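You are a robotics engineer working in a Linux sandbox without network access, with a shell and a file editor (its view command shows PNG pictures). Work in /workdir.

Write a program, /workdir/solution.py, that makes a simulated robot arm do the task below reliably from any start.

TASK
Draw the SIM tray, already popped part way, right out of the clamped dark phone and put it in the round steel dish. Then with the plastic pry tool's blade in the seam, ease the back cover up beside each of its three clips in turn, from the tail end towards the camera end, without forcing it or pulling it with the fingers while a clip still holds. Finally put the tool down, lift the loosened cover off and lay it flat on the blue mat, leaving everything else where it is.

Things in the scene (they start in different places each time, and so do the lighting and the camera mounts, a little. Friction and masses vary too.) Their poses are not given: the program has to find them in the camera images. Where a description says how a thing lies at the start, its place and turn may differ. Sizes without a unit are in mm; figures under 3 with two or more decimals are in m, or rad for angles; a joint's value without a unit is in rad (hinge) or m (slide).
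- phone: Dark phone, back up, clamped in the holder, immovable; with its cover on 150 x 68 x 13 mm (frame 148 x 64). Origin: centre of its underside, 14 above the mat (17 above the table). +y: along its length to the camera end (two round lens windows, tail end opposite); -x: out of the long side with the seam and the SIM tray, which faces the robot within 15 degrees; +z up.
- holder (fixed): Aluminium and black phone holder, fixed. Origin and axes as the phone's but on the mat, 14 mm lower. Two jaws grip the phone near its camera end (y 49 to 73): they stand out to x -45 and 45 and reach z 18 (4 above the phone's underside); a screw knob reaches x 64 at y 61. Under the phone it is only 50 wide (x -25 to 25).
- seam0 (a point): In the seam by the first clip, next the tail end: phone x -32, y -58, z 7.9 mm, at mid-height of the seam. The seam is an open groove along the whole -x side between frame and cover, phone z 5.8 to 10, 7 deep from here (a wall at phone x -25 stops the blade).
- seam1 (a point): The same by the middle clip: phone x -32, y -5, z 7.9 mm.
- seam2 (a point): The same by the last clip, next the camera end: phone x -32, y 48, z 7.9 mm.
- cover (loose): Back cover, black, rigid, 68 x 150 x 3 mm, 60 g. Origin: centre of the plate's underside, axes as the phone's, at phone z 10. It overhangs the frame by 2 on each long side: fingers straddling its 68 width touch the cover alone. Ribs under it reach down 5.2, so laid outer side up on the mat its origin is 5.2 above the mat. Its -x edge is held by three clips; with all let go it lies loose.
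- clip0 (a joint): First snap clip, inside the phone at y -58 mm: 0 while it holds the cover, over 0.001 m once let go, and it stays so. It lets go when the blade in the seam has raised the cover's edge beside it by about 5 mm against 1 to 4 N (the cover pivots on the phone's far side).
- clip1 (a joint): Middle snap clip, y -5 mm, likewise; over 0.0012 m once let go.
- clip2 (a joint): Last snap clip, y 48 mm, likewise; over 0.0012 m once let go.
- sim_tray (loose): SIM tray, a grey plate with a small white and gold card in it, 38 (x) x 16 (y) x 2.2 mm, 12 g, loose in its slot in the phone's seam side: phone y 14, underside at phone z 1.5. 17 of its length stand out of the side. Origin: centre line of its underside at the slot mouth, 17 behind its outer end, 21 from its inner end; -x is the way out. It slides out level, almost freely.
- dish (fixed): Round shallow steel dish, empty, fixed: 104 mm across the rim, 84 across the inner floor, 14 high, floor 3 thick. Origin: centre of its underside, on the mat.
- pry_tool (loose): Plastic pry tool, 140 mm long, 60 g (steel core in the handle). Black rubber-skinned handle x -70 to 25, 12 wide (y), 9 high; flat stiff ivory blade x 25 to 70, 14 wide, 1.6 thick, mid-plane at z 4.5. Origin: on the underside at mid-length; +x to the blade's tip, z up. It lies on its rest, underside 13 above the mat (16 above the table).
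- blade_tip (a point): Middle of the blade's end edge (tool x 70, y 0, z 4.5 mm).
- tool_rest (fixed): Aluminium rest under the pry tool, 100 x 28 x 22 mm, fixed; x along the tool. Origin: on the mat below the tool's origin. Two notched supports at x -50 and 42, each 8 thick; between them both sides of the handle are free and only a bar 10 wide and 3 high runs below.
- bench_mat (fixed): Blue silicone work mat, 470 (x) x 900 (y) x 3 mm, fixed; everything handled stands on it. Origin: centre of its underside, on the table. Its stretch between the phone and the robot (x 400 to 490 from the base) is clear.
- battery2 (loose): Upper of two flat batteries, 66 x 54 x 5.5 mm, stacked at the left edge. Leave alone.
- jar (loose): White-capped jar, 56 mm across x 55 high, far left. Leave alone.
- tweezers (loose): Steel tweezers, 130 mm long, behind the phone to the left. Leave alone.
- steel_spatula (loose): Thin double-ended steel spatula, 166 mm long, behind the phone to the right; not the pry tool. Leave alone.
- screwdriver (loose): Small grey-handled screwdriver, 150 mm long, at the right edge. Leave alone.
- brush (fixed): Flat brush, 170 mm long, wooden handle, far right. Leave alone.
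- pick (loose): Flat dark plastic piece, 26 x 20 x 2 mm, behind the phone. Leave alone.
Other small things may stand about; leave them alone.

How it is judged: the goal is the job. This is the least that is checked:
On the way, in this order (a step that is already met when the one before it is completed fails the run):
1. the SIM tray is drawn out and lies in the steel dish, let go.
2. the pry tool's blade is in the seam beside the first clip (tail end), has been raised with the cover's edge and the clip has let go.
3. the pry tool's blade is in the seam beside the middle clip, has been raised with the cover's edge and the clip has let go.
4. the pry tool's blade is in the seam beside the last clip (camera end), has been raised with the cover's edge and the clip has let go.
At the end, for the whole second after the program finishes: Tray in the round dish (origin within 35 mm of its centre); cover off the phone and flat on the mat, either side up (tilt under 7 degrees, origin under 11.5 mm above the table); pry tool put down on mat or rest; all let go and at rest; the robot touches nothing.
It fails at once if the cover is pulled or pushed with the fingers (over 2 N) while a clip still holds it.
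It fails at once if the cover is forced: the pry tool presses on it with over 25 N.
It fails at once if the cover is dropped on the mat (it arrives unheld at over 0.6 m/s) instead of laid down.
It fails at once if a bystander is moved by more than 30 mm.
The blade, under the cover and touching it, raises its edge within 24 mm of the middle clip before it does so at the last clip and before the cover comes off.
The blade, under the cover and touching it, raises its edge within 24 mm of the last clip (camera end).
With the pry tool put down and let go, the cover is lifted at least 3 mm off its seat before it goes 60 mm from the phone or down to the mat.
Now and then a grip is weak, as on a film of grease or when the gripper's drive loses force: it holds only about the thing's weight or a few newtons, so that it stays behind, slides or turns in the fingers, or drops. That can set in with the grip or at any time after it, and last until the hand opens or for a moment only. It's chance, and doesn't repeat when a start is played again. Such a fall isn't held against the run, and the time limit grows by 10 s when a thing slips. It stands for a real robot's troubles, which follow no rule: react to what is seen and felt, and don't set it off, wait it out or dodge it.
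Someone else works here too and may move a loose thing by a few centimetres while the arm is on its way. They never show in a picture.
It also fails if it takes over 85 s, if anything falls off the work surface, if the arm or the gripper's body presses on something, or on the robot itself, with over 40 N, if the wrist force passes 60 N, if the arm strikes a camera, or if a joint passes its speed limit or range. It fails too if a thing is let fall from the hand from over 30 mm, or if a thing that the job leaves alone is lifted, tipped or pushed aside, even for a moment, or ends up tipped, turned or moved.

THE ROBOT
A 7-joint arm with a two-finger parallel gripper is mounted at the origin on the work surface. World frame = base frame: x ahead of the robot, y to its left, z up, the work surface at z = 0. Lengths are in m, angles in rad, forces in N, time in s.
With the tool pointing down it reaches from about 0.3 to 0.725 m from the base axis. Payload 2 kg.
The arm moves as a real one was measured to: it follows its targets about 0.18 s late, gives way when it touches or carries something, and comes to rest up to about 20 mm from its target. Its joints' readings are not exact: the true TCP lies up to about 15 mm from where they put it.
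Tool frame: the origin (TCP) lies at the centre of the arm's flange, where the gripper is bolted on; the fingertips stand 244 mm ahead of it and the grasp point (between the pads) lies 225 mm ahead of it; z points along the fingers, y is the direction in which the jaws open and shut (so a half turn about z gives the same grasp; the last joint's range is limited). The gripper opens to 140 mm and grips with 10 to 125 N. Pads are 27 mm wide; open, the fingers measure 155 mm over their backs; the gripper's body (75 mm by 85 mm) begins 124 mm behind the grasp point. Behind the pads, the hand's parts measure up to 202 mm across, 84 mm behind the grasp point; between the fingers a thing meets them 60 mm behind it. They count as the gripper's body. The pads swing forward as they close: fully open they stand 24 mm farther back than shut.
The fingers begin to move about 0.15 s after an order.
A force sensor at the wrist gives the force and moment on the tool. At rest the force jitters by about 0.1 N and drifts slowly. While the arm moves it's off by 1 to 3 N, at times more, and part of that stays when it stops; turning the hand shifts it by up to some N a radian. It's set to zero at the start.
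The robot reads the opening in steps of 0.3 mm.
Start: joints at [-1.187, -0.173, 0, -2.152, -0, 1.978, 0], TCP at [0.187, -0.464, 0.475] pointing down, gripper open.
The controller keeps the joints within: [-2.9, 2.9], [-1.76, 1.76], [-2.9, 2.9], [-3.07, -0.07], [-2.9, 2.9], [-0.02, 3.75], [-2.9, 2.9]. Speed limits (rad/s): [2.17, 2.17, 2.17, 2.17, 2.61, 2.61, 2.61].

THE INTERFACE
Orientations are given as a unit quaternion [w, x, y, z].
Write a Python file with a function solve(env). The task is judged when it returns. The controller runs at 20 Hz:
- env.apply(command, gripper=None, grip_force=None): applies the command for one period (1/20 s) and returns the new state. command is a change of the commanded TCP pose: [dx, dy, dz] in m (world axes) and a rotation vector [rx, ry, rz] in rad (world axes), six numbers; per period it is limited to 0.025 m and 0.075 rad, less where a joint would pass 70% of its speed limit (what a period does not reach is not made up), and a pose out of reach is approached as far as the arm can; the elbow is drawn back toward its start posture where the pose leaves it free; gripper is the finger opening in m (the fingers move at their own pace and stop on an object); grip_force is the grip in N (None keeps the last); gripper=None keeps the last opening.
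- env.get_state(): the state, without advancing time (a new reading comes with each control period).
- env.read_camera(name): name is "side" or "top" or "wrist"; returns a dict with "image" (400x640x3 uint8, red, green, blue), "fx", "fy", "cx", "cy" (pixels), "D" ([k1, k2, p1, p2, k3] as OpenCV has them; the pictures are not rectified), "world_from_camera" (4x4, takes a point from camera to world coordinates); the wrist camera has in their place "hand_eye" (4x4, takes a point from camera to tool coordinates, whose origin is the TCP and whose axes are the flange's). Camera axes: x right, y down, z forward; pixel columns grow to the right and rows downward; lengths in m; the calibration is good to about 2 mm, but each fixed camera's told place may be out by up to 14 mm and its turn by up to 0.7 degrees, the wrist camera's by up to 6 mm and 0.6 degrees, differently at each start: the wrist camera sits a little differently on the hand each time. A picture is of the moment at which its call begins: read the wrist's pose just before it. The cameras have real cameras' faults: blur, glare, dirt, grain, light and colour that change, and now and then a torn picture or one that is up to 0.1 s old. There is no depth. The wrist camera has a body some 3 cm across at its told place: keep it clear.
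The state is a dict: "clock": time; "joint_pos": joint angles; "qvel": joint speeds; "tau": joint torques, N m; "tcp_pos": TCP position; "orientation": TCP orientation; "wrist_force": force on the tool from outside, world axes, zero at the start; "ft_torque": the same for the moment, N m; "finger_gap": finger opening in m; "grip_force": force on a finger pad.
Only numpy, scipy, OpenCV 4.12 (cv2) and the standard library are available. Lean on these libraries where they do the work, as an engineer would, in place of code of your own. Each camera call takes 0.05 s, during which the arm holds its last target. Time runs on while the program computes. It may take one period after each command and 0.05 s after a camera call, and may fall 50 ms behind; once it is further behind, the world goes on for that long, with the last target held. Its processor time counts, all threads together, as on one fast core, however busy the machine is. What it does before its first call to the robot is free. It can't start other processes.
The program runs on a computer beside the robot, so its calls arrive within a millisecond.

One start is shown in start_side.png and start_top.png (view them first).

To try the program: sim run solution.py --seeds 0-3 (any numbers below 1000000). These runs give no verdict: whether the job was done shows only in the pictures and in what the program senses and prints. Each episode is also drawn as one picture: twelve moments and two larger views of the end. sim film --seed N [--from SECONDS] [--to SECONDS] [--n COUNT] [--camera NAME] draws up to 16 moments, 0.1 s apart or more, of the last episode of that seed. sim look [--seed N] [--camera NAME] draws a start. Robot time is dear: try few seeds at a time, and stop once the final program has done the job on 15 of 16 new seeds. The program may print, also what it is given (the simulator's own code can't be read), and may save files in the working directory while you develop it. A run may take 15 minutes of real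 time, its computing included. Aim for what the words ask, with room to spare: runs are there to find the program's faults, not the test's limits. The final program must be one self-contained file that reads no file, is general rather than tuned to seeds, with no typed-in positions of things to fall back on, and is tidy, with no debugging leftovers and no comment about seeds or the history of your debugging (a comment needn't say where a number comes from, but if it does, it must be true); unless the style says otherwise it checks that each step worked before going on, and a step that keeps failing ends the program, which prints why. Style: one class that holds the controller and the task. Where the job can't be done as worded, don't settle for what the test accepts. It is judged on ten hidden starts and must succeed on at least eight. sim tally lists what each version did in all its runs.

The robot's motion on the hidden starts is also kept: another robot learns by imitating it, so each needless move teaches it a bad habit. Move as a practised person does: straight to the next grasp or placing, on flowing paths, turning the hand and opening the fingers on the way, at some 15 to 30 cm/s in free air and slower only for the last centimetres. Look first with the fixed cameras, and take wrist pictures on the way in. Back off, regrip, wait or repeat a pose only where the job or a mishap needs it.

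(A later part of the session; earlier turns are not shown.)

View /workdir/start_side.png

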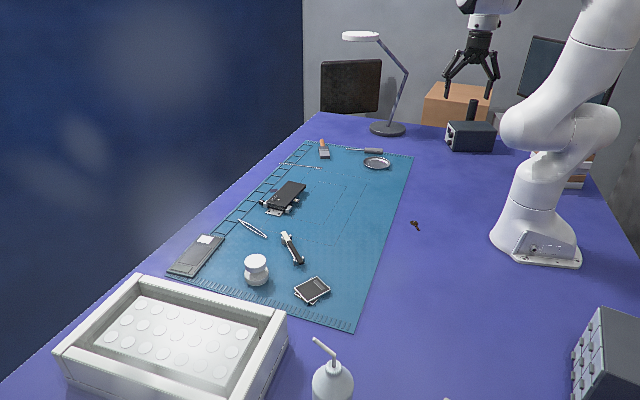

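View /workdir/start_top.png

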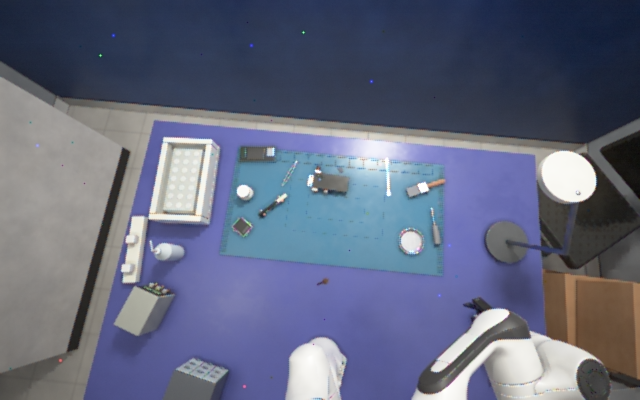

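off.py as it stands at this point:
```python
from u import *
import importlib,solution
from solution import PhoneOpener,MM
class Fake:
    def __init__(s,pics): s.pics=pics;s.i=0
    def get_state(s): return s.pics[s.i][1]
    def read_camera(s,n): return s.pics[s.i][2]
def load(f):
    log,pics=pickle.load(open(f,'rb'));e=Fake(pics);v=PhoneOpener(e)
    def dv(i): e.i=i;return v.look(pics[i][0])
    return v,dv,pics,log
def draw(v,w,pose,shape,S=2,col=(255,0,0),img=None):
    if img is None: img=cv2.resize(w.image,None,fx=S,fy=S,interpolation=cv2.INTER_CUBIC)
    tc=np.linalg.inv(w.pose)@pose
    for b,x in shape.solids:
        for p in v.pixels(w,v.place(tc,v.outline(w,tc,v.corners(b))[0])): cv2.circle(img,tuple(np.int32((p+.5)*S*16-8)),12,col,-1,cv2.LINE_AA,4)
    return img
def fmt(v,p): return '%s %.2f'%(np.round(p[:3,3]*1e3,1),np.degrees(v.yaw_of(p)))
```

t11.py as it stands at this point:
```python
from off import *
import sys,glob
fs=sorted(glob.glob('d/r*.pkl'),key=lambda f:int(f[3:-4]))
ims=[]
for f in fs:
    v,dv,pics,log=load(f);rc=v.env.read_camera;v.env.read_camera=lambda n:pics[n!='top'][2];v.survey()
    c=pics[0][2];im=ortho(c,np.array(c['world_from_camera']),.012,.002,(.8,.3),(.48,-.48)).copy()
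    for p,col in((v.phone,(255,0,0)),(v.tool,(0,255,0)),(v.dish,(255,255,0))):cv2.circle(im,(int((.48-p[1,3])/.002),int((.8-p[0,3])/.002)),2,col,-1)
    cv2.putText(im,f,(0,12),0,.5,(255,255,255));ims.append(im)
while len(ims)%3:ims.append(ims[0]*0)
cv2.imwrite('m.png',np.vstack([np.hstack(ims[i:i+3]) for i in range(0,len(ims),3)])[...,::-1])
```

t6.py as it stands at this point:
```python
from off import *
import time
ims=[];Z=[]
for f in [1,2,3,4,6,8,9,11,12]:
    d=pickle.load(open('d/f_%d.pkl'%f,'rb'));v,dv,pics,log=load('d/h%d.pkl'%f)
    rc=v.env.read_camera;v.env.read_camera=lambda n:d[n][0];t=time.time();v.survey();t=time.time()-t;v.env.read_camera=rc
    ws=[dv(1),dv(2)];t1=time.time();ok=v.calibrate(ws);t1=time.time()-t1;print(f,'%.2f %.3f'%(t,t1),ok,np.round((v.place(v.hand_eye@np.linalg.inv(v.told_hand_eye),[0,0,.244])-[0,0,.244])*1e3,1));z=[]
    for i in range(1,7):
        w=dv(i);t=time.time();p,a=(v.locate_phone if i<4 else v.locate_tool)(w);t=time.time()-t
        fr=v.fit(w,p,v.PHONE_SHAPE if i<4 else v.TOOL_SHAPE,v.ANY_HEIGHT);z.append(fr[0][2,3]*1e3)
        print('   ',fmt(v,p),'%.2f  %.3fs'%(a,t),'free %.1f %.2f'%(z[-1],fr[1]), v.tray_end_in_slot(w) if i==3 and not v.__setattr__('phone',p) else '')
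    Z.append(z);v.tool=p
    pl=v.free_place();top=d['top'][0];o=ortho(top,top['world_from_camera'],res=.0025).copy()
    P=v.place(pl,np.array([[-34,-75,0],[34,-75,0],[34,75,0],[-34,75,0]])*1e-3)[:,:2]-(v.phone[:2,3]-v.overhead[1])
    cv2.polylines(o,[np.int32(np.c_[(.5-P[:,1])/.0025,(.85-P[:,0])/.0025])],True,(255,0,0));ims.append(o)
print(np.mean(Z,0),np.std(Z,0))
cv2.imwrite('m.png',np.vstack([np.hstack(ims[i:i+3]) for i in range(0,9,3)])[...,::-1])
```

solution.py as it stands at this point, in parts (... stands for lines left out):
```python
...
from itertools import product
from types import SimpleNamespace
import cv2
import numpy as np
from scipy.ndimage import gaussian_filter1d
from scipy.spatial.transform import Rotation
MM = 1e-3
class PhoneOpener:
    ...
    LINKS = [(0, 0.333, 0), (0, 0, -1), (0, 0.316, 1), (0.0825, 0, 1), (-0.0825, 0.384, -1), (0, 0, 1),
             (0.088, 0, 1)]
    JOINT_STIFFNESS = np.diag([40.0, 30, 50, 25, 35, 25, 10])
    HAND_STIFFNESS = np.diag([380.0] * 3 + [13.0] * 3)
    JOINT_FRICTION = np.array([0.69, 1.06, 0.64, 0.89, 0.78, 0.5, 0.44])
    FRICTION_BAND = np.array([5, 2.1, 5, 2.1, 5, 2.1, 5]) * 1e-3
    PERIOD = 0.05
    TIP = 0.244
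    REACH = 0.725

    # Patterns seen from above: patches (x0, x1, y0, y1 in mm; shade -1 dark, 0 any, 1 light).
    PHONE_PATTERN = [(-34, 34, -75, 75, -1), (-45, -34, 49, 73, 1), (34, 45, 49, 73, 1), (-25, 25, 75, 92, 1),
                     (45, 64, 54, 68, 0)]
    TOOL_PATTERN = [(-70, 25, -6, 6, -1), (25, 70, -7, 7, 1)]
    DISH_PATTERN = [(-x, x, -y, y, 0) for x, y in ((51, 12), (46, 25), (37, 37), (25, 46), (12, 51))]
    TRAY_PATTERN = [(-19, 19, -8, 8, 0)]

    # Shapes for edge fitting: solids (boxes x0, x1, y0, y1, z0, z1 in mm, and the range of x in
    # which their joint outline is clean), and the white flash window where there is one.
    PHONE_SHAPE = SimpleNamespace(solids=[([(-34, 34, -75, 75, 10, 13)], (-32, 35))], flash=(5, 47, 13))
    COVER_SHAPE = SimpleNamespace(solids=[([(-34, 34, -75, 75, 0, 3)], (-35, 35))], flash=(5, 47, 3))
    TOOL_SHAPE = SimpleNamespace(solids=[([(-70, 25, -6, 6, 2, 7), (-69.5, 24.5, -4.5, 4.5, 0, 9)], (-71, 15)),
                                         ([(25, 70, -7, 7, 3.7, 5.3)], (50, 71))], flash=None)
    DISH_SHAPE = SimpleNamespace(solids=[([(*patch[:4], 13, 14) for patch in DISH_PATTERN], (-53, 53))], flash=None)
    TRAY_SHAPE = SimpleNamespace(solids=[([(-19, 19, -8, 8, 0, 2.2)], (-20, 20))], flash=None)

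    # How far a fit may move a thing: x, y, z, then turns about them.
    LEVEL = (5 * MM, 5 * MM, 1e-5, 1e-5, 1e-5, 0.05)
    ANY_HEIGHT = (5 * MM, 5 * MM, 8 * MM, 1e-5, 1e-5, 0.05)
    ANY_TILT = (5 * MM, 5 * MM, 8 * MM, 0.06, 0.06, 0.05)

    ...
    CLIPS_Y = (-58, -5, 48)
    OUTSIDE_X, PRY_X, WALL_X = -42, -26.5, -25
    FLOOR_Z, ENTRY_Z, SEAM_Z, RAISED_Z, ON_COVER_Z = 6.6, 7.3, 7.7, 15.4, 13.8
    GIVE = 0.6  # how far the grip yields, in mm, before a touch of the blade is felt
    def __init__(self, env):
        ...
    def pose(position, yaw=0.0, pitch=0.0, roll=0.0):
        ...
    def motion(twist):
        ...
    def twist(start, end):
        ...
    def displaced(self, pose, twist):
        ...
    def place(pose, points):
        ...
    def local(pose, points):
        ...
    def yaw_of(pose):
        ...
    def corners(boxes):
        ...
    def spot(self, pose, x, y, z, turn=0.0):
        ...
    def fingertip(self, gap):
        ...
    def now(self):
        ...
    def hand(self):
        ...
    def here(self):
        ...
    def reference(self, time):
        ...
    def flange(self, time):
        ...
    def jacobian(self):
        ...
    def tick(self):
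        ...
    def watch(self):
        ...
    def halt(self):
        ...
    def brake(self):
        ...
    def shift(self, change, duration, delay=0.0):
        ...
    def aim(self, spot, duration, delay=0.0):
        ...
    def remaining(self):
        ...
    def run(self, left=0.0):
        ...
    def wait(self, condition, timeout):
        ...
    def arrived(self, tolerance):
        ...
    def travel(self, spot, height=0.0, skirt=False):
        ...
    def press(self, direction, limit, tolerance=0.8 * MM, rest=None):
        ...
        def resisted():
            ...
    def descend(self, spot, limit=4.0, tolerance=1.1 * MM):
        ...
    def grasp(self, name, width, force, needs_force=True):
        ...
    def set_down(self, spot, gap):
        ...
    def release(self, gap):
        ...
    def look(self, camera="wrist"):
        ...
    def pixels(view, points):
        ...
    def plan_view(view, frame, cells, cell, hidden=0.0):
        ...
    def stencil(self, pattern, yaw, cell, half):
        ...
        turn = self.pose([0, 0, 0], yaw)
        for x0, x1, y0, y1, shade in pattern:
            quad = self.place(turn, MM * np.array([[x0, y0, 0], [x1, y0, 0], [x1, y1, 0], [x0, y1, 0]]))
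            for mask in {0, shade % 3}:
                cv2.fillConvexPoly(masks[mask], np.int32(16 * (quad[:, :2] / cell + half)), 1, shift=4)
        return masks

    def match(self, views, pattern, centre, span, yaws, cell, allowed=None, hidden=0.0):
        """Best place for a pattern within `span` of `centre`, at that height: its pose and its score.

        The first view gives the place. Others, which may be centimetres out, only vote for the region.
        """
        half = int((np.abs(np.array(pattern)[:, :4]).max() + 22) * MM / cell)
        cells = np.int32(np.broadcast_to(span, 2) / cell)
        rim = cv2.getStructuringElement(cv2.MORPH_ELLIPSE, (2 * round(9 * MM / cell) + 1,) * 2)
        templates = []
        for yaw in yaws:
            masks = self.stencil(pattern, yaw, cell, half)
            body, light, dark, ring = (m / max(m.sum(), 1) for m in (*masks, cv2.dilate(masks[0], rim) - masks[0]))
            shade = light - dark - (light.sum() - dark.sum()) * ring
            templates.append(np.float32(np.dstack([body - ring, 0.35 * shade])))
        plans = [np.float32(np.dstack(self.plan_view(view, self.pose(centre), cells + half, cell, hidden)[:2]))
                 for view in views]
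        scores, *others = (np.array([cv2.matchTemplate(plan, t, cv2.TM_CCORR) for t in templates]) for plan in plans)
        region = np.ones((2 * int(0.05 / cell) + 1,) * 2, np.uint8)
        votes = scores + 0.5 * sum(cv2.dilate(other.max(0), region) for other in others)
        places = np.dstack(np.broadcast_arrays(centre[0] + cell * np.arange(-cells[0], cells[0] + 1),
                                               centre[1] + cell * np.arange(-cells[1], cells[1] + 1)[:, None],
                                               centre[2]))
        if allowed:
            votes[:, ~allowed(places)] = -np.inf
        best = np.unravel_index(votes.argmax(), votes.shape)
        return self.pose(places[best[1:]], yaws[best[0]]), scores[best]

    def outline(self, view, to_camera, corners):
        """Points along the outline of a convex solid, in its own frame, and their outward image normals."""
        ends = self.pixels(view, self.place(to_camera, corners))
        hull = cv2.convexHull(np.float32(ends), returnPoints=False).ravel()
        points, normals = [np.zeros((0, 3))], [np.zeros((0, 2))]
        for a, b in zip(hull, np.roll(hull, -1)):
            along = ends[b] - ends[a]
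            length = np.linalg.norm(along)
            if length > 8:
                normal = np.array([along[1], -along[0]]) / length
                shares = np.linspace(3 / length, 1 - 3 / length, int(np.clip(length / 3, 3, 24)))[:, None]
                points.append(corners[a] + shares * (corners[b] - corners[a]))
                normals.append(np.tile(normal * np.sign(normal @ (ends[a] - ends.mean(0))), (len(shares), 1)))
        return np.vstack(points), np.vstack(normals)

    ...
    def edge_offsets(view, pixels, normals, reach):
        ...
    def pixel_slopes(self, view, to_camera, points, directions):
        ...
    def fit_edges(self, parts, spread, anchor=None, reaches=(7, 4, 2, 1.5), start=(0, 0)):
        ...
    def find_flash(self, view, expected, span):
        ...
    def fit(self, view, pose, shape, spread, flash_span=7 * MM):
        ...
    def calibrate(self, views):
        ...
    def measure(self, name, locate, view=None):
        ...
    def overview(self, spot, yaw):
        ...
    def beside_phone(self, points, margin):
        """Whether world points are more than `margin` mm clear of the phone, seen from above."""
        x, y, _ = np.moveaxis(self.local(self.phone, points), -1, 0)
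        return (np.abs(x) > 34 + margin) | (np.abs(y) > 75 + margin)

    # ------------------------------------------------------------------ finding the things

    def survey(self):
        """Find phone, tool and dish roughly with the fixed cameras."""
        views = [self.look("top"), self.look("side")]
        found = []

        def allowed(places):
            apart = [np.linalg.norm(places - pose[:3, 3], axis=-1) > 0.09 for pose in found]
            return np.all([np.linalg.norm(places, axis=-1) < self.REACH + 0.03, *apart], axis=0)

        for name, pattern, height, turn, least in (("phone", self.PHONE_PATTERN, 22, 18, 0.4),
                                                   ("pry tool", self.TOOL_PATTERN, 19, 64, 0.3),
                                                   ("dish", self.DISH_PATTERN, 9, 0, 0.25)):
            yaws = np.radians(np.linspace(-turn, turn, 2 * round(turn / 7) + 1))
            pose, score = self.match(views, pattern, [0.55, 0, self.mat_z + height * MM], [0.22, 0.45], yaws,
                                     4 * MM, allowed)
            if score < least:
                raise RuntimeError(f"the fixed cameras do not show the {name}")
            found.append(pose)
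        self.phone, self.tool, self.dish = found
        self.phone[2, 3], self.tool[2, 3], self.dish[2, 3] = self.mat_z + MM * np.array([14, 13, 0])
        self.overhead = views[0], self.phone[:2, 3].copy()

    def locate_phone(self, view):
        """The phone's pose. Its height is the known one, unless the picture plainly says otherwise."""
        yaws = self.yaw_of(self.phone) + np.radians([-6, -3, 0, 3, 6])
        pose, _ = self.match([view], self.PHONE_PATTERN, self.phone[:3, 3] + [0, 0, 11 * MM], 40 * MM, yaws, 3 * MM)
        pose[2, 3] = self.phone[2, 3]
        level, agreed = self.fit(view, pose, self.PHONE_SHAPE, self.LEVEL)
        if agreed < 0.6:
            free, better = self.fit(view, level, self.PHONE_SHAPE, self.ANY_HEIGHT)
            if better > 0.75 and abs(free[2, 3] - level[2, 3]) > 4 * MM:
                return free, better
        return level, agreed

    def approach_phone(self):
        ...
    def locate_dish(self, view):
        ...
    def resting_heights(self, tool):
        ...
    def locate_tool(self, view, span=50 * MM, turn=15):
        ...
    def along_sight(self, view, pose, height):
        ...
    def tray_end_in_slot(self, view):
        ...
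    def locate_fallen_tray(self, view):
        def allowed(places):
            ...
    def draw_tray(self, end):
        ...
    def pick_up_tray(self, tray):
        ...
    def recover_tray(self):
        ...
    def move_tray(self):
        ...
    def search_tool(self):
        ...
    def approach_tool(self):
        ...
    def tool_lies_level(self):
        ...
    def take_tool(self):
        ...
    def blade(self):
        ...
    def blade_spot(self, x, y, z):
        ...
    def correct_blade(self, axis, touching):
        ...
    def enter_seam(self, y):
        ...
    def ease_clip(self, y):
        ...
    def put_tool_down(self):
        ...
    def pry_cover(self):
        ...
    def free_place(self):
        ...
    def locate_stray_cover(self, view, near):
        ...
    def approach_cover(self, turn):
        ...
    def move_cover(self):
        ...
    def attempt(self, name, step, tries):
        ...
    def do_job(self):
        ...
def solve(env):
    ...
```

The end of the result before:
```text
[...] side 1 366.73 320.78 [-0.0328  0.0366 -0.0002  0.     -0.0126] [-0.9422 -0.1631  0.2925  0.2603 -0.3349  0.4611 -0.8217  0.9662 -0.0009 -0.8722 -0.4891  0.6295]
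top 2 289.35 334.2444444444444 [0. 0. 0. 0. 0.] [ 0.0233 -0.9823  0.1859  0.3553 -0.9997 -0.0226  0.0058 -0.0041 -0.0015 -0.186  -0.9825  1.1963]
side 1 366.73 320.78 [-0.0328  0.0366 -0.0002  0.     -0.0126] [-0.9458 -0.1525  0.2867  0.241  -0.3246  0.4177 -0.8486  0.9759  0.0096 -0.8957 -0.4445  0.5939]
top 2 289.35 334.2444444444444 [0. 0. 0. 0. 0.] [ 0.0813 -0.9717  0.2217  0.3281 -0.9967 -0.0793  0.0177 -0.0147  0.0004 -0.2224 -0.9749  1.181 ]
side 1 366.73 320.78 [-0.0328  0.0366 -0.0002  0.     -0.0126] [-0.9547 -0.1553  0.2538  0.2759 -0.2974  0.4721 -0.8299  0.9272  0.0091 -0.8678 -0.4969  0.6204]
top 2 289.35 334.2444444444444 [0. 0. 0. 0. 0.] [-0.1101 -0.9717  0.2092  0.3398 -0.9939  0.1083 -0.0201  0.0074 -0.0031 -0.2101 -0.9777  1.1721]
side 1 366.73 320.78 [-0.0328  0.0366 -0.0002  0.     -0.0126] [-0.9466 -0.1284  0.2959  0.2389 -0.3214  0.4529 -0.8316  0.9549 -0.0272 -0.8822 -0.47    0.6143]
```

```bash
cd /workdir && cat > sv.py <<'E'
from off import *
import glob
def sets():
    out=[]
    for i in range(14):
        d=pickle.load(open('d/f_%d.pkl'%i,'rb'));out.append(('f%d'%i,d['top'][0],d['side'][0],d['s']))
    for f in sorted(glob.glob('d/r*.pkl'),key=lambda f:int(f[3:-4])):
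        log,pics=pickle.load(open(f,'rb'))
        if pics[0][0]=='top' and pics[1][0]=='side': out.append((f[2:-4],pics[0][2],pics[1][2],pics[0][1]))
    return out
def make(top,side,st):
    e=Fake([('top',st,top)]);e.read_camera=lambda n:top if n=='top' else side
    return PhoneOpener(e)
def sheet(ims,n,f='m.png'):
    ims=list(ims)
    while len(ims)%n:ims.append(ims[0]*0)
    cv2.imwrite(f,np.vstack([np.hstack(ims[i:i+n]) for i in range(0,len(ims),n)])[...,::-1])
E
cat > t11.py <<'E'
from sv import *
ims=[]
for n,c,side,st in sets():
    v=make(c,side,st);v.survey()
    im=ortho(c,np.array(c['world_from_camera']),.012,.0025,(.8,.3),(.48,-.48)).copy()
    for p,col in((v.phone,(255,0,0)),(v.tool,(0,255,0)),(v.dish,(255,255,0))):cv2.circle(im,(int((.48-p[1,3])/.0025),int((.8-p[0,3])/.0025)),2,col,-1)
    cv2.putText(im,n,(0,12),0,.5,(255,255,255));ims.append(im)
sheet(ims,4)
E
python3 t11.py
```

View /workdir/m.png

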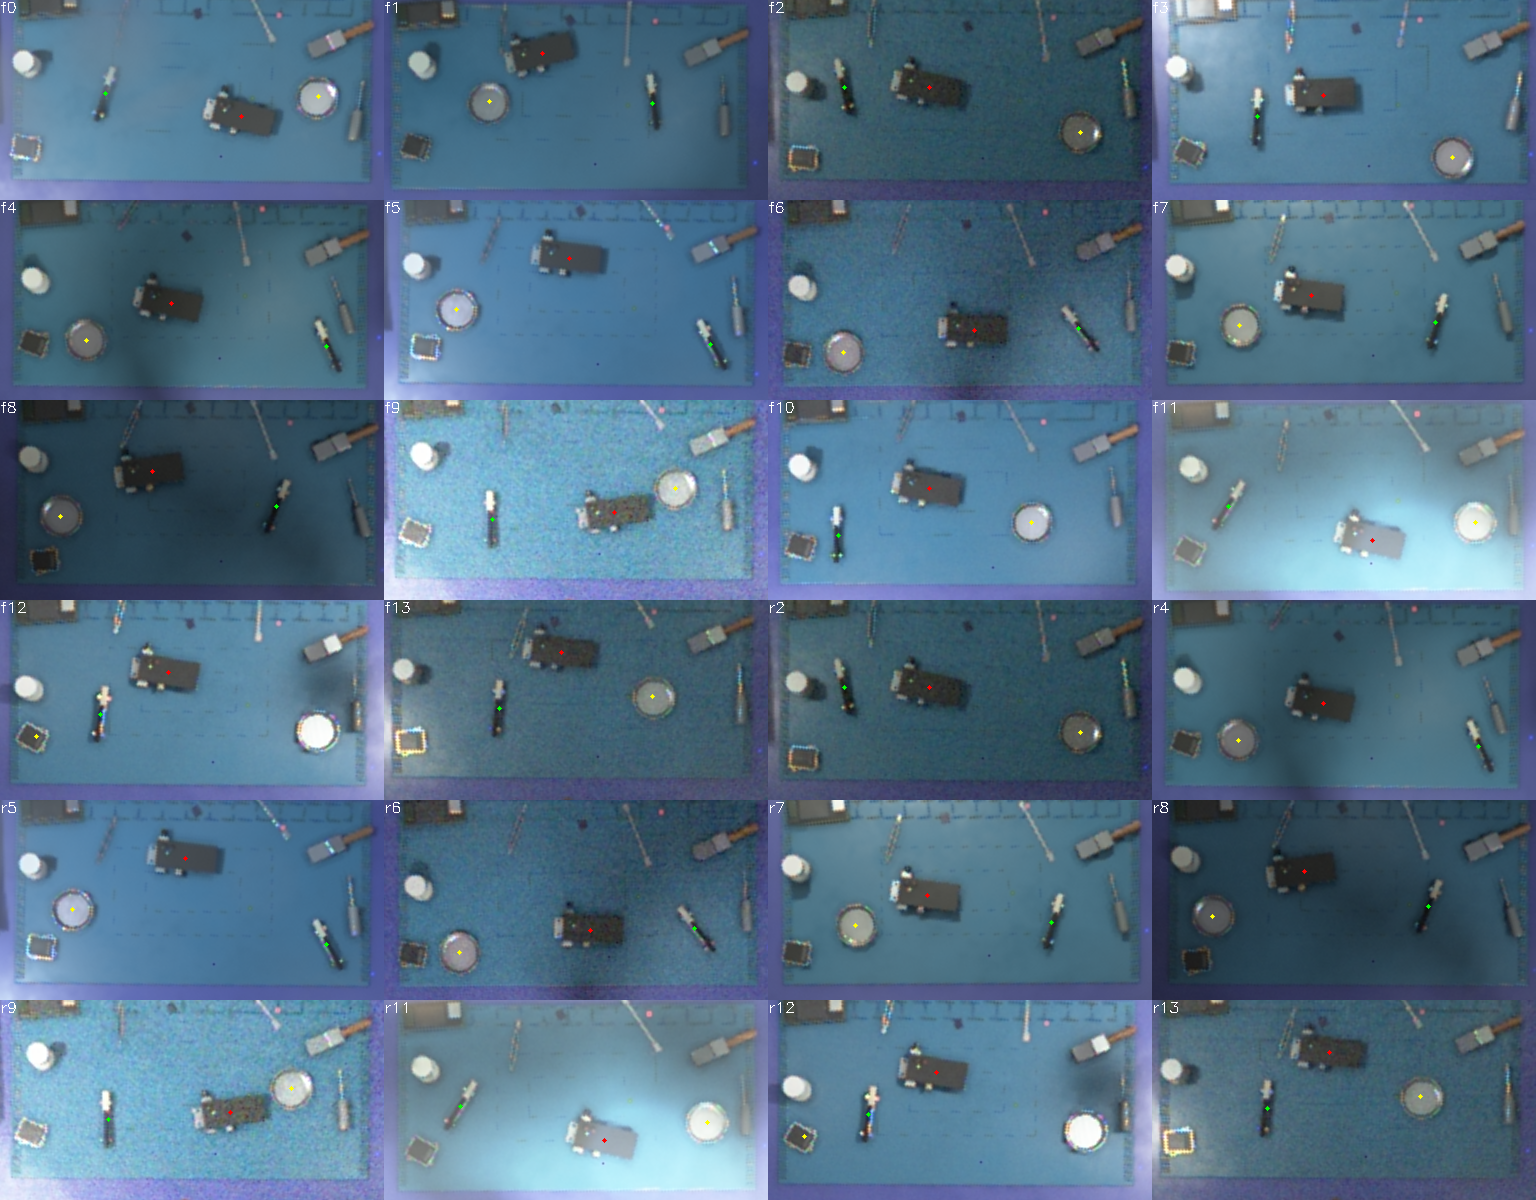

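```bash
cd /workdir && cat > t12.py <<'E'
from sv import *
def top2(S,cell):
    S=S.copy();b=np.unravel_index(S.argmax(),S.shape);s=S[b]
    cv2.circle(S,b[::-1],int(.06/cell),-9,-1);c=np.unravel_index(S.argmax(),S.shape)
    return '%s %.2f / %s %.2f'%(np.round((np.array(b[::-1])-[55,112])*4+[550,0]),s,np.round((np.array(c[::-1])-[55,112])*4+[550,0]),S[c])
ims=[]
for n,c,side,st in sets()[:14]:
    v=make(c,side,st);views=[v.look('top'),v.look('side')]
    print(n)
    for name,pat,h,turn in (('phone',v.PHONE_PATTERN,22,18),('tool',v.TOOL_PATTERN,19,64),('dish',v.DISH_PATTERN,9,0)):
        yaws=np.radians(np.linspace(-turn, turn, 2 * round(turn / 7) + 1));cell=.004
        half = int((np.abs(np.array(pat)[:, :4]).max() + 22) * MM / cell);cells=np.int32(np.array([.22,.45])/cell)
        rim = cv2.getStructuringElement(cv2.MORPH_ELLIPSE, (2 * round(9 * MM / cell) + 1,) * 2);T=[]
        for yaw in yaws:
            masks = v.stencil(pat, yaw, cell, half)
            body, light, dark, ring = (m / max(m.sum(), 1) for m in (*masks, cv2.dilate(masks[0], rim) - masks[0]))
            T.append(np.float32(np.dstack([body - ring, 0.35 * (light - dark - (light.sum() - dark.sum()) * ring)])))
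        plans = [np.float32(np.dstack(v.plan_view(w, v.pose([.55,0,.003+h*MM]), cells + half, cell)[:2])) for w in views]
        S=[np.array([cv2.matchTemplate(p, t, cv2.TM_CCORR) for t in T]).max(0) for p in plans]
        V=S[0]+.5*cv2.dilate(S[1],np.ones((25,25),np.uint8))
        print('  ',name,'top',top2(S[0],cell),' | votes',top2(V,cell))
    ims.append(np.dstack([np.uint8(np.clip(np.vstack([p[...,0].T[::-1,::-1] for p in plans])*200+50,0,255))]*3))
sheet(ims,7)
E
python3 t12.py
```

View /workdir/m.png

```text
f0
   phone top [ 510 -124] 0.87 / [ 702 -376] 0.43  | votes [ 510 -124] 1.20 / [770 340] 0.78
   tool top [506 -72] 0.44 / [566 216] 0.42  | votes [566 216] 0.88 / [ 706 -392] 0.64
   dish top [ 558 -316] 0.51 / [646 408] 0.47  | votes [ 558 -316] 0.89 / [646 408] 0.73
f1
   phone top [666  84] 0.75 / [758 364] 0.64  | votes [666  84] 1.10 / [758 364] 1.03
   tool top [ 542 -192] 0.57 / [ 686 -372] 0.38  | votes [ 542 -192] 1.01 / [ 686 -372] 0.61
   dish top [546 216] 0.53 / [642 376] 0.50  | votes [546 216] 0.86 / [434 396] 0.75
f2
   phone top [582  76] 0.87 / [ 710 -384] 0.46  | votes [582  76] 1.22 / [586 136] 0.72
   tool top [582 288] 0.76 / [574 364] 0.48  | votes [582 288] 1.22 / [574 364] 0.78
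   dish top [ 470 -300] 0.68 / [402 388] 0.55  | votes [ 470 -300] 1.00 / [402 388] 0.82
f3
   phone top [562  52] 0.91 / [770 336] 0.47  | votes [562  52] 1.31 / [770 336] 0.92
   tool top [510 216] 0.68 / [ 710 -412] 0.44  | votes [510 216] 1.16 / [602 380] 0.70
   dish top [ 406 -272] 0.70 / [422 380] 0.54  | votes [ 406 -272] 1.02 / [422 380] 0.84
f4
   phone top [542  52] 0.91 / [766 348] 0.72  | votes [542  52] 1.30 / [766 348] 1.09
   tool top [ 434 -336] 0.75 / [546 100] 0.44  | votes [ 434 -336] 1.20 / [558 392] 0.66
   dish top [450 264] 0.75 / [446 388] 0.60  | votes [450 264] 1.20 / [446 388] 0.93
f5
   phone top [654  16] 0.70 / [770 344] 0.51  | votes [654  16] 1.07 / [770 344] 0.95
   tool top [ 438 -336] 0.59 / [ 694 -388] 0.38  | votes [ 438 -336] 0.99 / [ 694 -388] 0.64
   dish top [526 300] 0.51 / [642 384] 0.41  | votes [526 300] 0.91 / [642 384] 0.68
f6
   phone top [474 -36] 0.90 / [766 344] 0.66  | votes [474 -36] 1.27 / [766 344] 1.04
   tool top [ 478 -296] 0.68 / [ 522 -420] 0.44  | votes [ 478 -296] 1.11 / [554 436] 0.67
   dish top [418 292] 0.74 / [590 384] 0.51  | votes [418 292] 1.11 / [590 384] 0.74
f7
   phone top [562  80] 0.94 / [766 348] 0.67  | votes [562  80] 1.25 / [766 348] 0.98
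   tool top [ 494 -228] 0.78 / [590 404] 0.48  | votes [ 494 -228] 1.17 / [590 404] 0.71
   dish top [486 260] 0.61 / [770 380] 0.49  | votes [486 260] 0.92 / [626 416] 0.72
f8
   phone top [622 100] 0.87 / [770 336] 0.67  | votes [622 100] 1.19 / [770 336] 1.02
   tool top [ 534 -212] 0.69 / [610 404] 0.45  | votes [ 534 -212] 1.11 / [610 404] 0.68
   dish top [510 328] 0.60 / [402 368] 0.54  | votes [510 328] 0.93 / [402 368] 0.83
f9
   phone top [518 -96] 0.86 / [ 710 -376] 0.47  | votes [518 -96] 1.18 / [770 356] 0.79
   tool top [502 208] 0.63 / [ 542 -188] 0.43  | votes [502 208] 1.06 / [618 392] 0.60
   dish top [ 578 -248] 0.58 / [666 368] 0.53  | votes [ 578 -248] 0.86 / [666 368] 0.75
f10
   phone top [578  76] 0.88 / [770 352] 0.71  | votes [578  76] 1.21 / [770 352] 1.06
   tool top [462 304] 0.58 / [590 404] 0.43  | votes [462 304] 1.05 / [450 376] 0.76
   dish top [ 494 -180] 0.60 / [438 392] 0.53  | votes [ 494 -180] 0.90 / [438 392] 0.82
f11
   phone top [450 -72] 0.65 / [762 352] 0.56  | votes [450 -72] 0.99 / [762 352] 0.82
   tool top [534 288] 0.57 / [582 372] 0.40  | votes [534 288] 0.96 / [614 336] 0.71
   dish top [ 494 -328] 0.72 / [422 380] 0.55  | votes [ 494 -328] 1.00 / [422 380] 0.86
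f12
   phone top [618  60] 0.89 / [770 360] 0.75  | votes [618  60] 1.14 / [770 360] 1.06
   tool top [514 228] 0.62 / [770 352] 0.50  | votes [514 228] 0.96 / [770 352] 0.67
   dish top [ 470 -308] 0.58 / [458 388] 0.57  | votes [458 388] 0.83 / [ 470 -308] 0.80
f13
   phone top [670  36] 0.80 / [ 714 -368] 0.42  | votes [670  36] 1.16 / [674  96] 0.74
   tool top [530 192] 0.74 / [578 436] 0.48  | votes [530 192] 1.21 / [578 436] 0.73
   dish top [ 558 -192] 0.48 / [666   0] 0.41  | votes [ 558 -192] 0.75 / [450 416] 0.68
```

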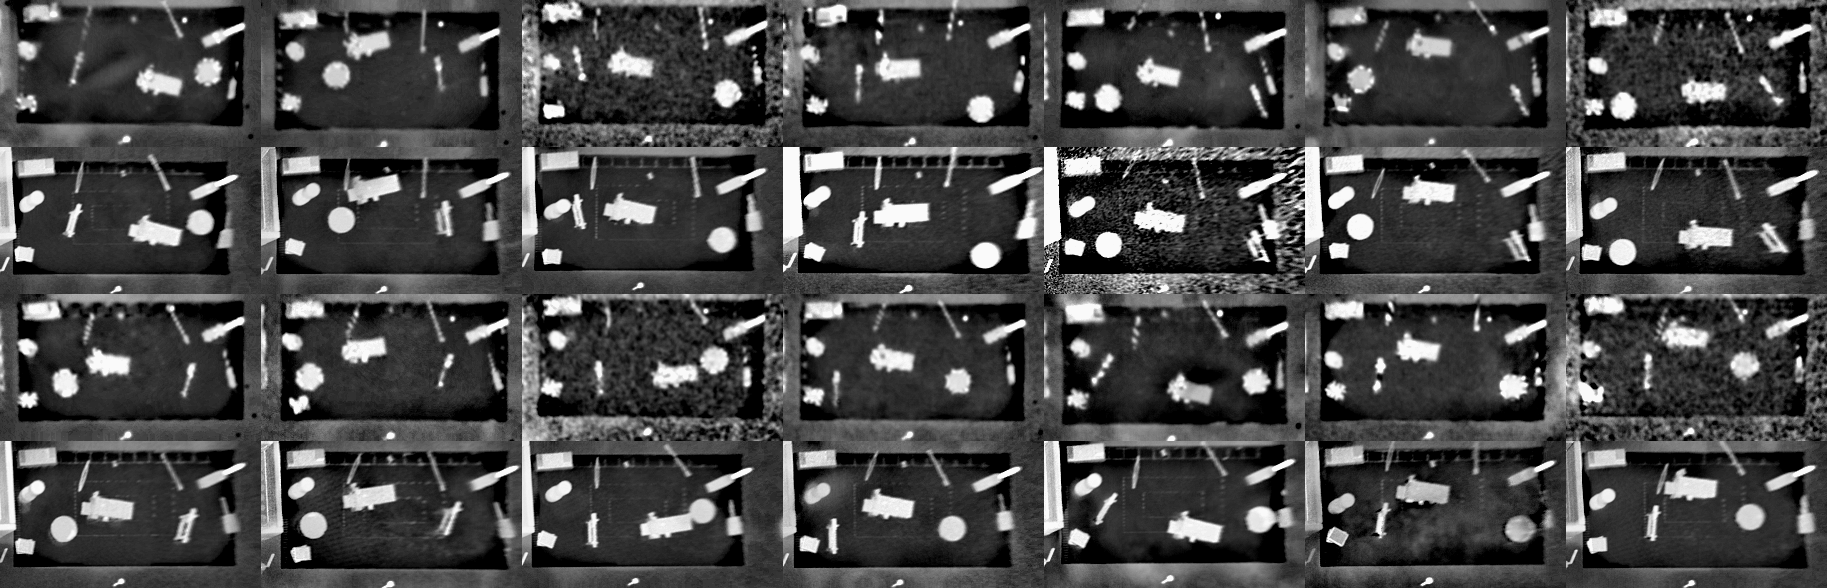

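```bash
cd /workdir && cat > cap.py <<'E'
import pickle,time
def solve(env):
    s=env.get_state();t=env.read_camera('top');d=env.read_camera('side')
    pickle.dump((t,d,s),open('d/s_%d.pkl'%int(time.time()*1e6),'wb'))
E
sim run cap.py --seeds 100-119 | tail -3; ls d/s_* | wc -l
python3 - <<'E'
s=open('solution.py').read()
s=s.replace('''    DISH_PATTERN = [(-x, x, -y, y, 0) for x, y in ((51, 12), (46, 25), (37, 37), (25, 46), (12, 51))]
''','')
s=s.replace('''    DISH_SHAPE = SimpleNamespace(solids=[([(*patch[:4], 13, 14) for patch in DISH_PATTERN], (-53, 53))], flash=None)
''','')
old=s[s.index("    def match(self"):s.index("    def outline(self")]
new='''    def match(self, views, pattern, centre, span, yaws, cell, allowed=None):
        """Best place for a pattern within `span` of `centre`, at that height: its pose and its score."""
        half = int((np.abs(np.array(pattern)[:, :4]).max() + 22) * MM / cell)
        cells = np.int32(np.broadcast_to(span, 2) / cell)
        rim = cv2.getStructuringElement(cv2.MORPH_ELLIPSE, (2 * round(9 * MM / cell) + 1,) * 2)
        templates = []
        for yaw in yaws:
            masks = self.stencil(pattern, yaw, cell, half)
            body, light, dark, ring = (m / max(m.sum(), 1) for m in (*masks, cv2.dilate(masks[0], rim) - masks[0]))
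            shade = light - dark - (light.sum() - dark.sum()) * ring
            templates.append(np.float32(np.dstack([body - ring, 0.35 * shade])))
        plans = [np.float32(np.dstack(self.plan_view(view, self.pose(centre), cells + half, cell)[:2]))
                 for view in views]
        scores = [np.array([cv2.matchTemplate(plan, t, cv2.TM_CCORR) for t in templates]) for plan in plans]
        return self.best_place(scores, centre, yaws, cell, allowed)

    def match_dish(self, views, centre, span, cell, allowed=None):
        """Best place for the dish, scored so that its rim must stand out from the mat all the way round."""
        half = int(64 * MM / cell)
        cells = np.int32(np.broadcast_to(span, 2) / cell)
        y, x = cell / MM * np.mgrid[-half:half + 1, -half:half + 1]
        radius, sector = np.hypot(x, y), np.floor(np.arctan2(y, x) / np.pi * 6) % 12
        bands = np.float32([[(sector == k) & (radius > inner) & (radius < outer) for k in range(12)]
                            for inner, outer in ((38, 51), (53, 64))])
        scores = []
        for view in views:
            foreign = np.float32(self.plan_view(view, self.pose(centre), cells + half, cell, np.nan)[0])
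            total, seen = (np.array([[cv2.matchTemplate(plan, mask / mask.sum(), cv2.TM_CCORR) for mask in band]
                                     for band in bands])
                           for plan in (np.nan_to_num(foreign).clip(0), np.float32(np.isfinite(foreign))))
            inside, outside = total / np.maximum(seen, 0.01)
            counts = seen.min(0) > 0.5
            steps = np.exp(-3 * (inside - outside)) * counts
            scores.append(-np.log((steps.sum(0, keepdims=True) + 0.2) / (counts.sum(0) + 0.2)) / 3)
        return self.best_place(scores, centre, [0.0], cell, allowed)

    def best_place(self, scores, centre, yaws, cell, allowed):
        """The pose at the peak of the views' score maps (by yaw, y, x), and its score.

        The first view gives the place. Others, which may be centimetres out, only vote for the region.
        """
        region = np.ones((2 * int(0.05 / cell) + 1,) * 2, np.uint8)
        votes = scores[0] + 0.5 * sum(cv2.dilate(other.max(0), region) for other in scores[1:])
        rows, columns = np.indices(votes.shape[1:])
        places = centre + cell * np.dstack([columns - columns.mean(), rows - rows.mean(), 0 * rows])
        if allowed:
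            votes[:, ~allowed(places)] = -np.inf
        best = np.unravel_index(votes.argmax(), votes.shape)
        return self.pose(places[best[1:]], yaws[best[0]]), scores[0][best]

'''
s=s.replace(old,new)
old=s[s.index("    def survey(self"):s.index("    def locate_phone(self")]
new='''    def survey(self):
        """Find phone, tool and dish roughly with the fixed cameras."""
        views = [self.look("top"), self.look("side")]
        span, cell, found = (0.22, 0.45), 4 * MM, []

        def middle(height):
            return np.array([0.55, 0, self.mat_z + height * MM])

        def allowed(places):
            apart = [np.linalg.norm(places - pose[:3, 3], axis=-1) > 0.09 for pose, _ in found]
            return np.all([np.linalg.norm(places, axis=-1) < self.REACH + 0.03, *apart], axis=0)

        for pattern, height, turn in ((self.PHONE_PATTERN, 22, 18), (self.TOOL_PATTERN, 19, 64)):
            yaws = np.radians(np.linspace(-turn, turn, 2 * round(turn / 7) + 1))
            found.append(self.match(views, pattern, middle(height), span, yaws, cell, allowed))
        found.append(self.match_dish(views, middle(11), span, cell, allowed))
        for name, least, (_, score) in zip(("phone", "pry tool", "dish"), (0.4, 0.3, 0.15), found):
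            if score < least:
                raise RuntimeError(f"the fixed cameras do not show the {name}")
        self.phone, self.tool, self.dish = (pose for pose, _ in found)
        self.phone[2, 3], self.tool[2, 3], self.dish[2, 3] = self.mat_z + MM * np.array([14, 13, 0])
        self.overhead = views[0], self.phone[:2, 3].copy()

'''
s=s.replace(old,new)
open('solution.py','w').write(s)
s=open('sv.py').read()
s=s.replace("    for f in sorted(glob.glob('d/r*","    for i,f in enumerate(sorted(glob.glob('d/s_*'))): out.append(('s%d'%i,*pickle.load(open(f,'rb'))))\n    for f in sorted(glob.glob('d/r*")
open('sv.py','w').write(s)
E
cat > t11.py <<'E'
from sv import *
import time
ims=[]
for n,c,side,st in sets()[:34]:
    v=make(c,side,st);bp=v.best_place;o=[]
    def b2(scores,centre,yaws,cell,allowed):
        p,s=bp(scores,centre,yaws,cell,allowed);al=lambda P:allowed(P)&(np.linalg.norm(P-p[:3,3],axis=-1)>.08)
        q,s2=bp(scores,centre,yaws,cell,al)
        def vote(p):
            i=np.int32(np.round((p[:2,3]-centre[:2])/cell+np.array(scores[0].shape[:0:-1])//2));return cv2.dilate(scores[1].max(0),np.ones((25,25),np.uint8))[i[1],i[0]]
        o.append('%.2f+%.2f / %.2f+%.2f  m %.2f'%(s,vote(p),s2,vote(q),s-s2+.5*(vote(p)-vote(q))));return p,s
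    v.best_place=b2;t=time.process_time();v.survey();print(n,*o,'%.2f'%(time.process_time()-t),sep=' | ')
    im=ortho(c,np.array(c['world_from_camera']),.012,.003,(.8,.3),(.48,-.48)).copy()
    for p,col in((v.phone,(255,0,0)),(v.tool,(0,255,0)),(v.dish,(255,0,255))):cv2.circle(im,(int((.48-p[1,3])/.003),int((.8-p[0,3])/.003)),2,col,-1)
    cv2.putText(im,n,(0,12),0,.5,(255,255,255));ims.append(im)
sheet(ims,5)
E
python3 t11.py
```

View /workdir/m.png

```text
seed 119: ran (1.4 s)
  peaks (forces smoothed over 0.04 s; joint_speed as a share of its limit): {'wrist_N': 0.04, 'joint_speed': 0.0}
20 run
20
f0 | 0.87+0.67 / 0.26+0.70  m 0.60 | 0.42+0.90 / 0.40+0.45  m 0.25 | 0.50+0.64 / -0.03+0.64  m 0.53 | 0.44
f1 | 0.75+0.70 / 0.33+0.51  m 0.52 | 0.57+0.87 / 0.35+0.48  m 0.41 | 0.54+0.70 / -0.04+0.70  m 0.58 | 0.34
f2 | 0.87+0.71 / 0.42+0.46  m 0.57 | 0.76+0.92 / 0.47+0.60  m 0.45 | 0.63+0.62 / 0.00+0.61  m 0.64 | 0.32
f3 | 0.91+0.78 / 0.37+0.78  m 0.55 | 0.68+0.96 / 0.41+0.59  m 0.45 | 0.64+0.66 / -0.02+0.60  m 0.69 | 0.34
f4 | 0.91+0.78 / 0.40+0.62  m 0.59 | 0.75+0.91 / 0.40+0.52  m 0.54 | 0.65+0.82 / 0.13+0.26  m 0.79 | 0.32
f5 | 0.70+0.75 / 0.21+0.75  m 0.49 | 0.59+0.79 / 0.36+0.42  m 0.42 | 0.52+0.81 / -0.01+0.57  m 0.65 | 0.32
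f6 | 0.90+0.74 / 0.41+0.42  m 0.64 | 0.68+0.86 / 0.44+0.47  m 0.43 | 0.66+0.76 / 0.16+0.23  m 0.76 | 0.38
f7 | 0.94+0.63 / 0.39+0.36  m 0.68 | 0.78+0.77 / 0.48+0.47  m 0.45 | 0.58+0.68 / -0.03+0.59  m 0.66 | 0.50
f8 | 0.87+0.65 / 0.40+0.41  m 0.59 | 0.69+0.85 / 0.45+0.47  m 0.43 | 0.60+0.67 / -0.03+0.67  m 0.64 | 0.49
f9 | 0.86+0.63 / 0.27+0.74  m 0.53 | 0.63+0.86 / 0.36+0.48  m 0.46 | 0.60+0.45 / 0.18+0.20  m 0.54 | 0.51
f10 | 0.88+0.66 / 0.42+0.57  m 0.51 | 0.58+0.94 / 0.21+0.94  m 0.37 | 0.54+0.62 / 0.00+0.59  m 0.55 | 0.50
f11 | 0.65+0.68 / 0.44+0.52  m 0.29 | 0.57+0.78 / 0.33+0.76  m 0.25 | 0.57+0.57 / 0.15+0.20  m 0.60 | 0.48
f12 | 0.89+0.51 / 0.46+0.35  m 0.51 | 0.62+0.70 / 0.42+0.39  m 0.35 | 0.52+0.40 / 0.07+0.40  m 0.45 | 0.32
f13 | 0.80+0.70 / 0.40+0.43  m 0.55 | 0.74+0.95 / 0.48+0.50  m 0.48 | 0.46+0.57 / 0.26+0.14  m 0.41 | 0.32
s0 | 0.94+0.75 / 0.39+0.76  m 0.56 | 0.70+0.86 / 0.48+0.47  m 0.42 | 0.67+0.82 / -0.04+0.82  m 0.71 | 0.33
s1 | 0.77+0.63 / 0.35+0.41  m 0.52 | 0.65+0.66 / 0.48+0.45  m 0.27 | 0.50+0.62 / 0.03+0.62  m 0.47 | 0.33
s2 | 0.89+0.58 / 0.43+0.35  m 0.57 | 0.72+0.64 / 0.42+0.48  m 0.38 | 0.58+0.59 / -0.00+0.51  m 0.62 | 0.34
s3 | 0.91+0.79 / 0.46+0.46  m 0.61 | 0.67+0.87 / 0.38+0.51  m 0.47 | 0.63+0.71 / -0.05+0.70  m 0.68 | 0.34
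s4 | 0.75+0.67 / 0.41+0.38  m 0.48 | 0.49+0.83 / 0.40+0.46  m 0.27 | 0.55+0.61 / 0.03+0.61  m 0.52 | 0.35
s5 | 0.95+0.63 / 0.32+0.61  m 0.64 | 0.67+0.81 / 0.45+0.31  m 0.47 | 0.62+0.63 / -0.03+0.63  m 0.65 | 0.41
s6 | 0.95+0.70 / 0.24+0.70  m 0.71 | 0.74+0.97 / 0.46+0.53  m 0.51 | 0.60+0.57 / 0.18+0.15  m 0.63 | 0.48
s7 | 0.89+0.65 / 0.41+0.42  m 0.59 | 0.73+1.00 / 0.41+1.00  m 0.32 | 0.60+0.63 / 0.01+0.63  m 0.58 | 0.50
s8 | 0.88+0.72 / 0.44+0.41  m 0.59 | 0.62+0.82 / 0.46+0.54  m 0.31 | 0.63+0.74 / -0.01+0.74  m 0.65 | 0.44
s9 | 0.89+0.68 / 0.43+0.45  m 0.57 | 0.75+1.03 / 0.31+1.03  m 0.44 | 0.54+0.63 / 0.02+0.63  m 0.52 | 0.46
s10 | 0.89+0.66 / 0.46+0.60  m 0.46 | 0.71+0.61 / 0.47+0.57  m 0.26 | 0.56+0.50 / 0.14+0.27  m 0.53 | 0.42
s11 | 0.89+0.59 / 0.48+0.30  m 0.56 | 0.79+0.84 / 0.35+0.84  m 0.44 | 0.66+0.59 / 0.15+0.17  m 0.73 | 0.52
s12 | 0.93+0.72 / 0.41+0.45  m 0.65 | 0.67+0.83 / 0.43+0.47  m 0.42 | 0.61+0.72 / -0.04+0.60  m 0.72 | 0.53
s13 | 0.87+0.72 / 0.44+0.57  m 0.50 | 0.72+1.04 / 0.50+0.59  m 0.44 | 0.57+0.57 / 0.00+0.62  m 0.55 | 0.49
s14 | 0.90+0.69 / 0.28+0.69  m 0.61 | 0.73+0.93 / 0.49+0.60  m 0.39 | 0.64+0.62 / -0.02+0.62  m 0.66 | 0.42
s15 | 0.86+0.76 / 0.44+0.44  m 0.58 | 0.80+0.86 / 0.49+0.61  m 0.44 | 0.60+0.80 / -0.01+0.80  m 0.61 | 0.35
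s16 | 0.80+0.59 / 0.40+0.51  m 0.45 | 0.69+0.72 / 0.44+0.53  m 0.34 | 0.60+0.73 / 0.13+0.19  m 0.75 | 0.32
s17 | 0.83+0.82 / 0.29+0.58  m 0.65 | 0.63+0.85 / 0.19+0.85  m 0.44 | 0.56+0.77 / 0.02+0.75  m 0.54 | 0.33
s18 | 0.79+0.66 / 0.39+0.44  m 0.51 | 0.69+0.85 / 0.31+0.51  m 0.55 | 0.59+0.74 / 0.19+0.21  m 0.66 | 0.33
s19 | 0.88+0.68 / 0.27+0.68  m 0.61 | 0.75+0.82 / 0.45+0.50  m 0.47 | 0.61+0.62 / 0.01+0.62  m 0.60 | 0.33
```

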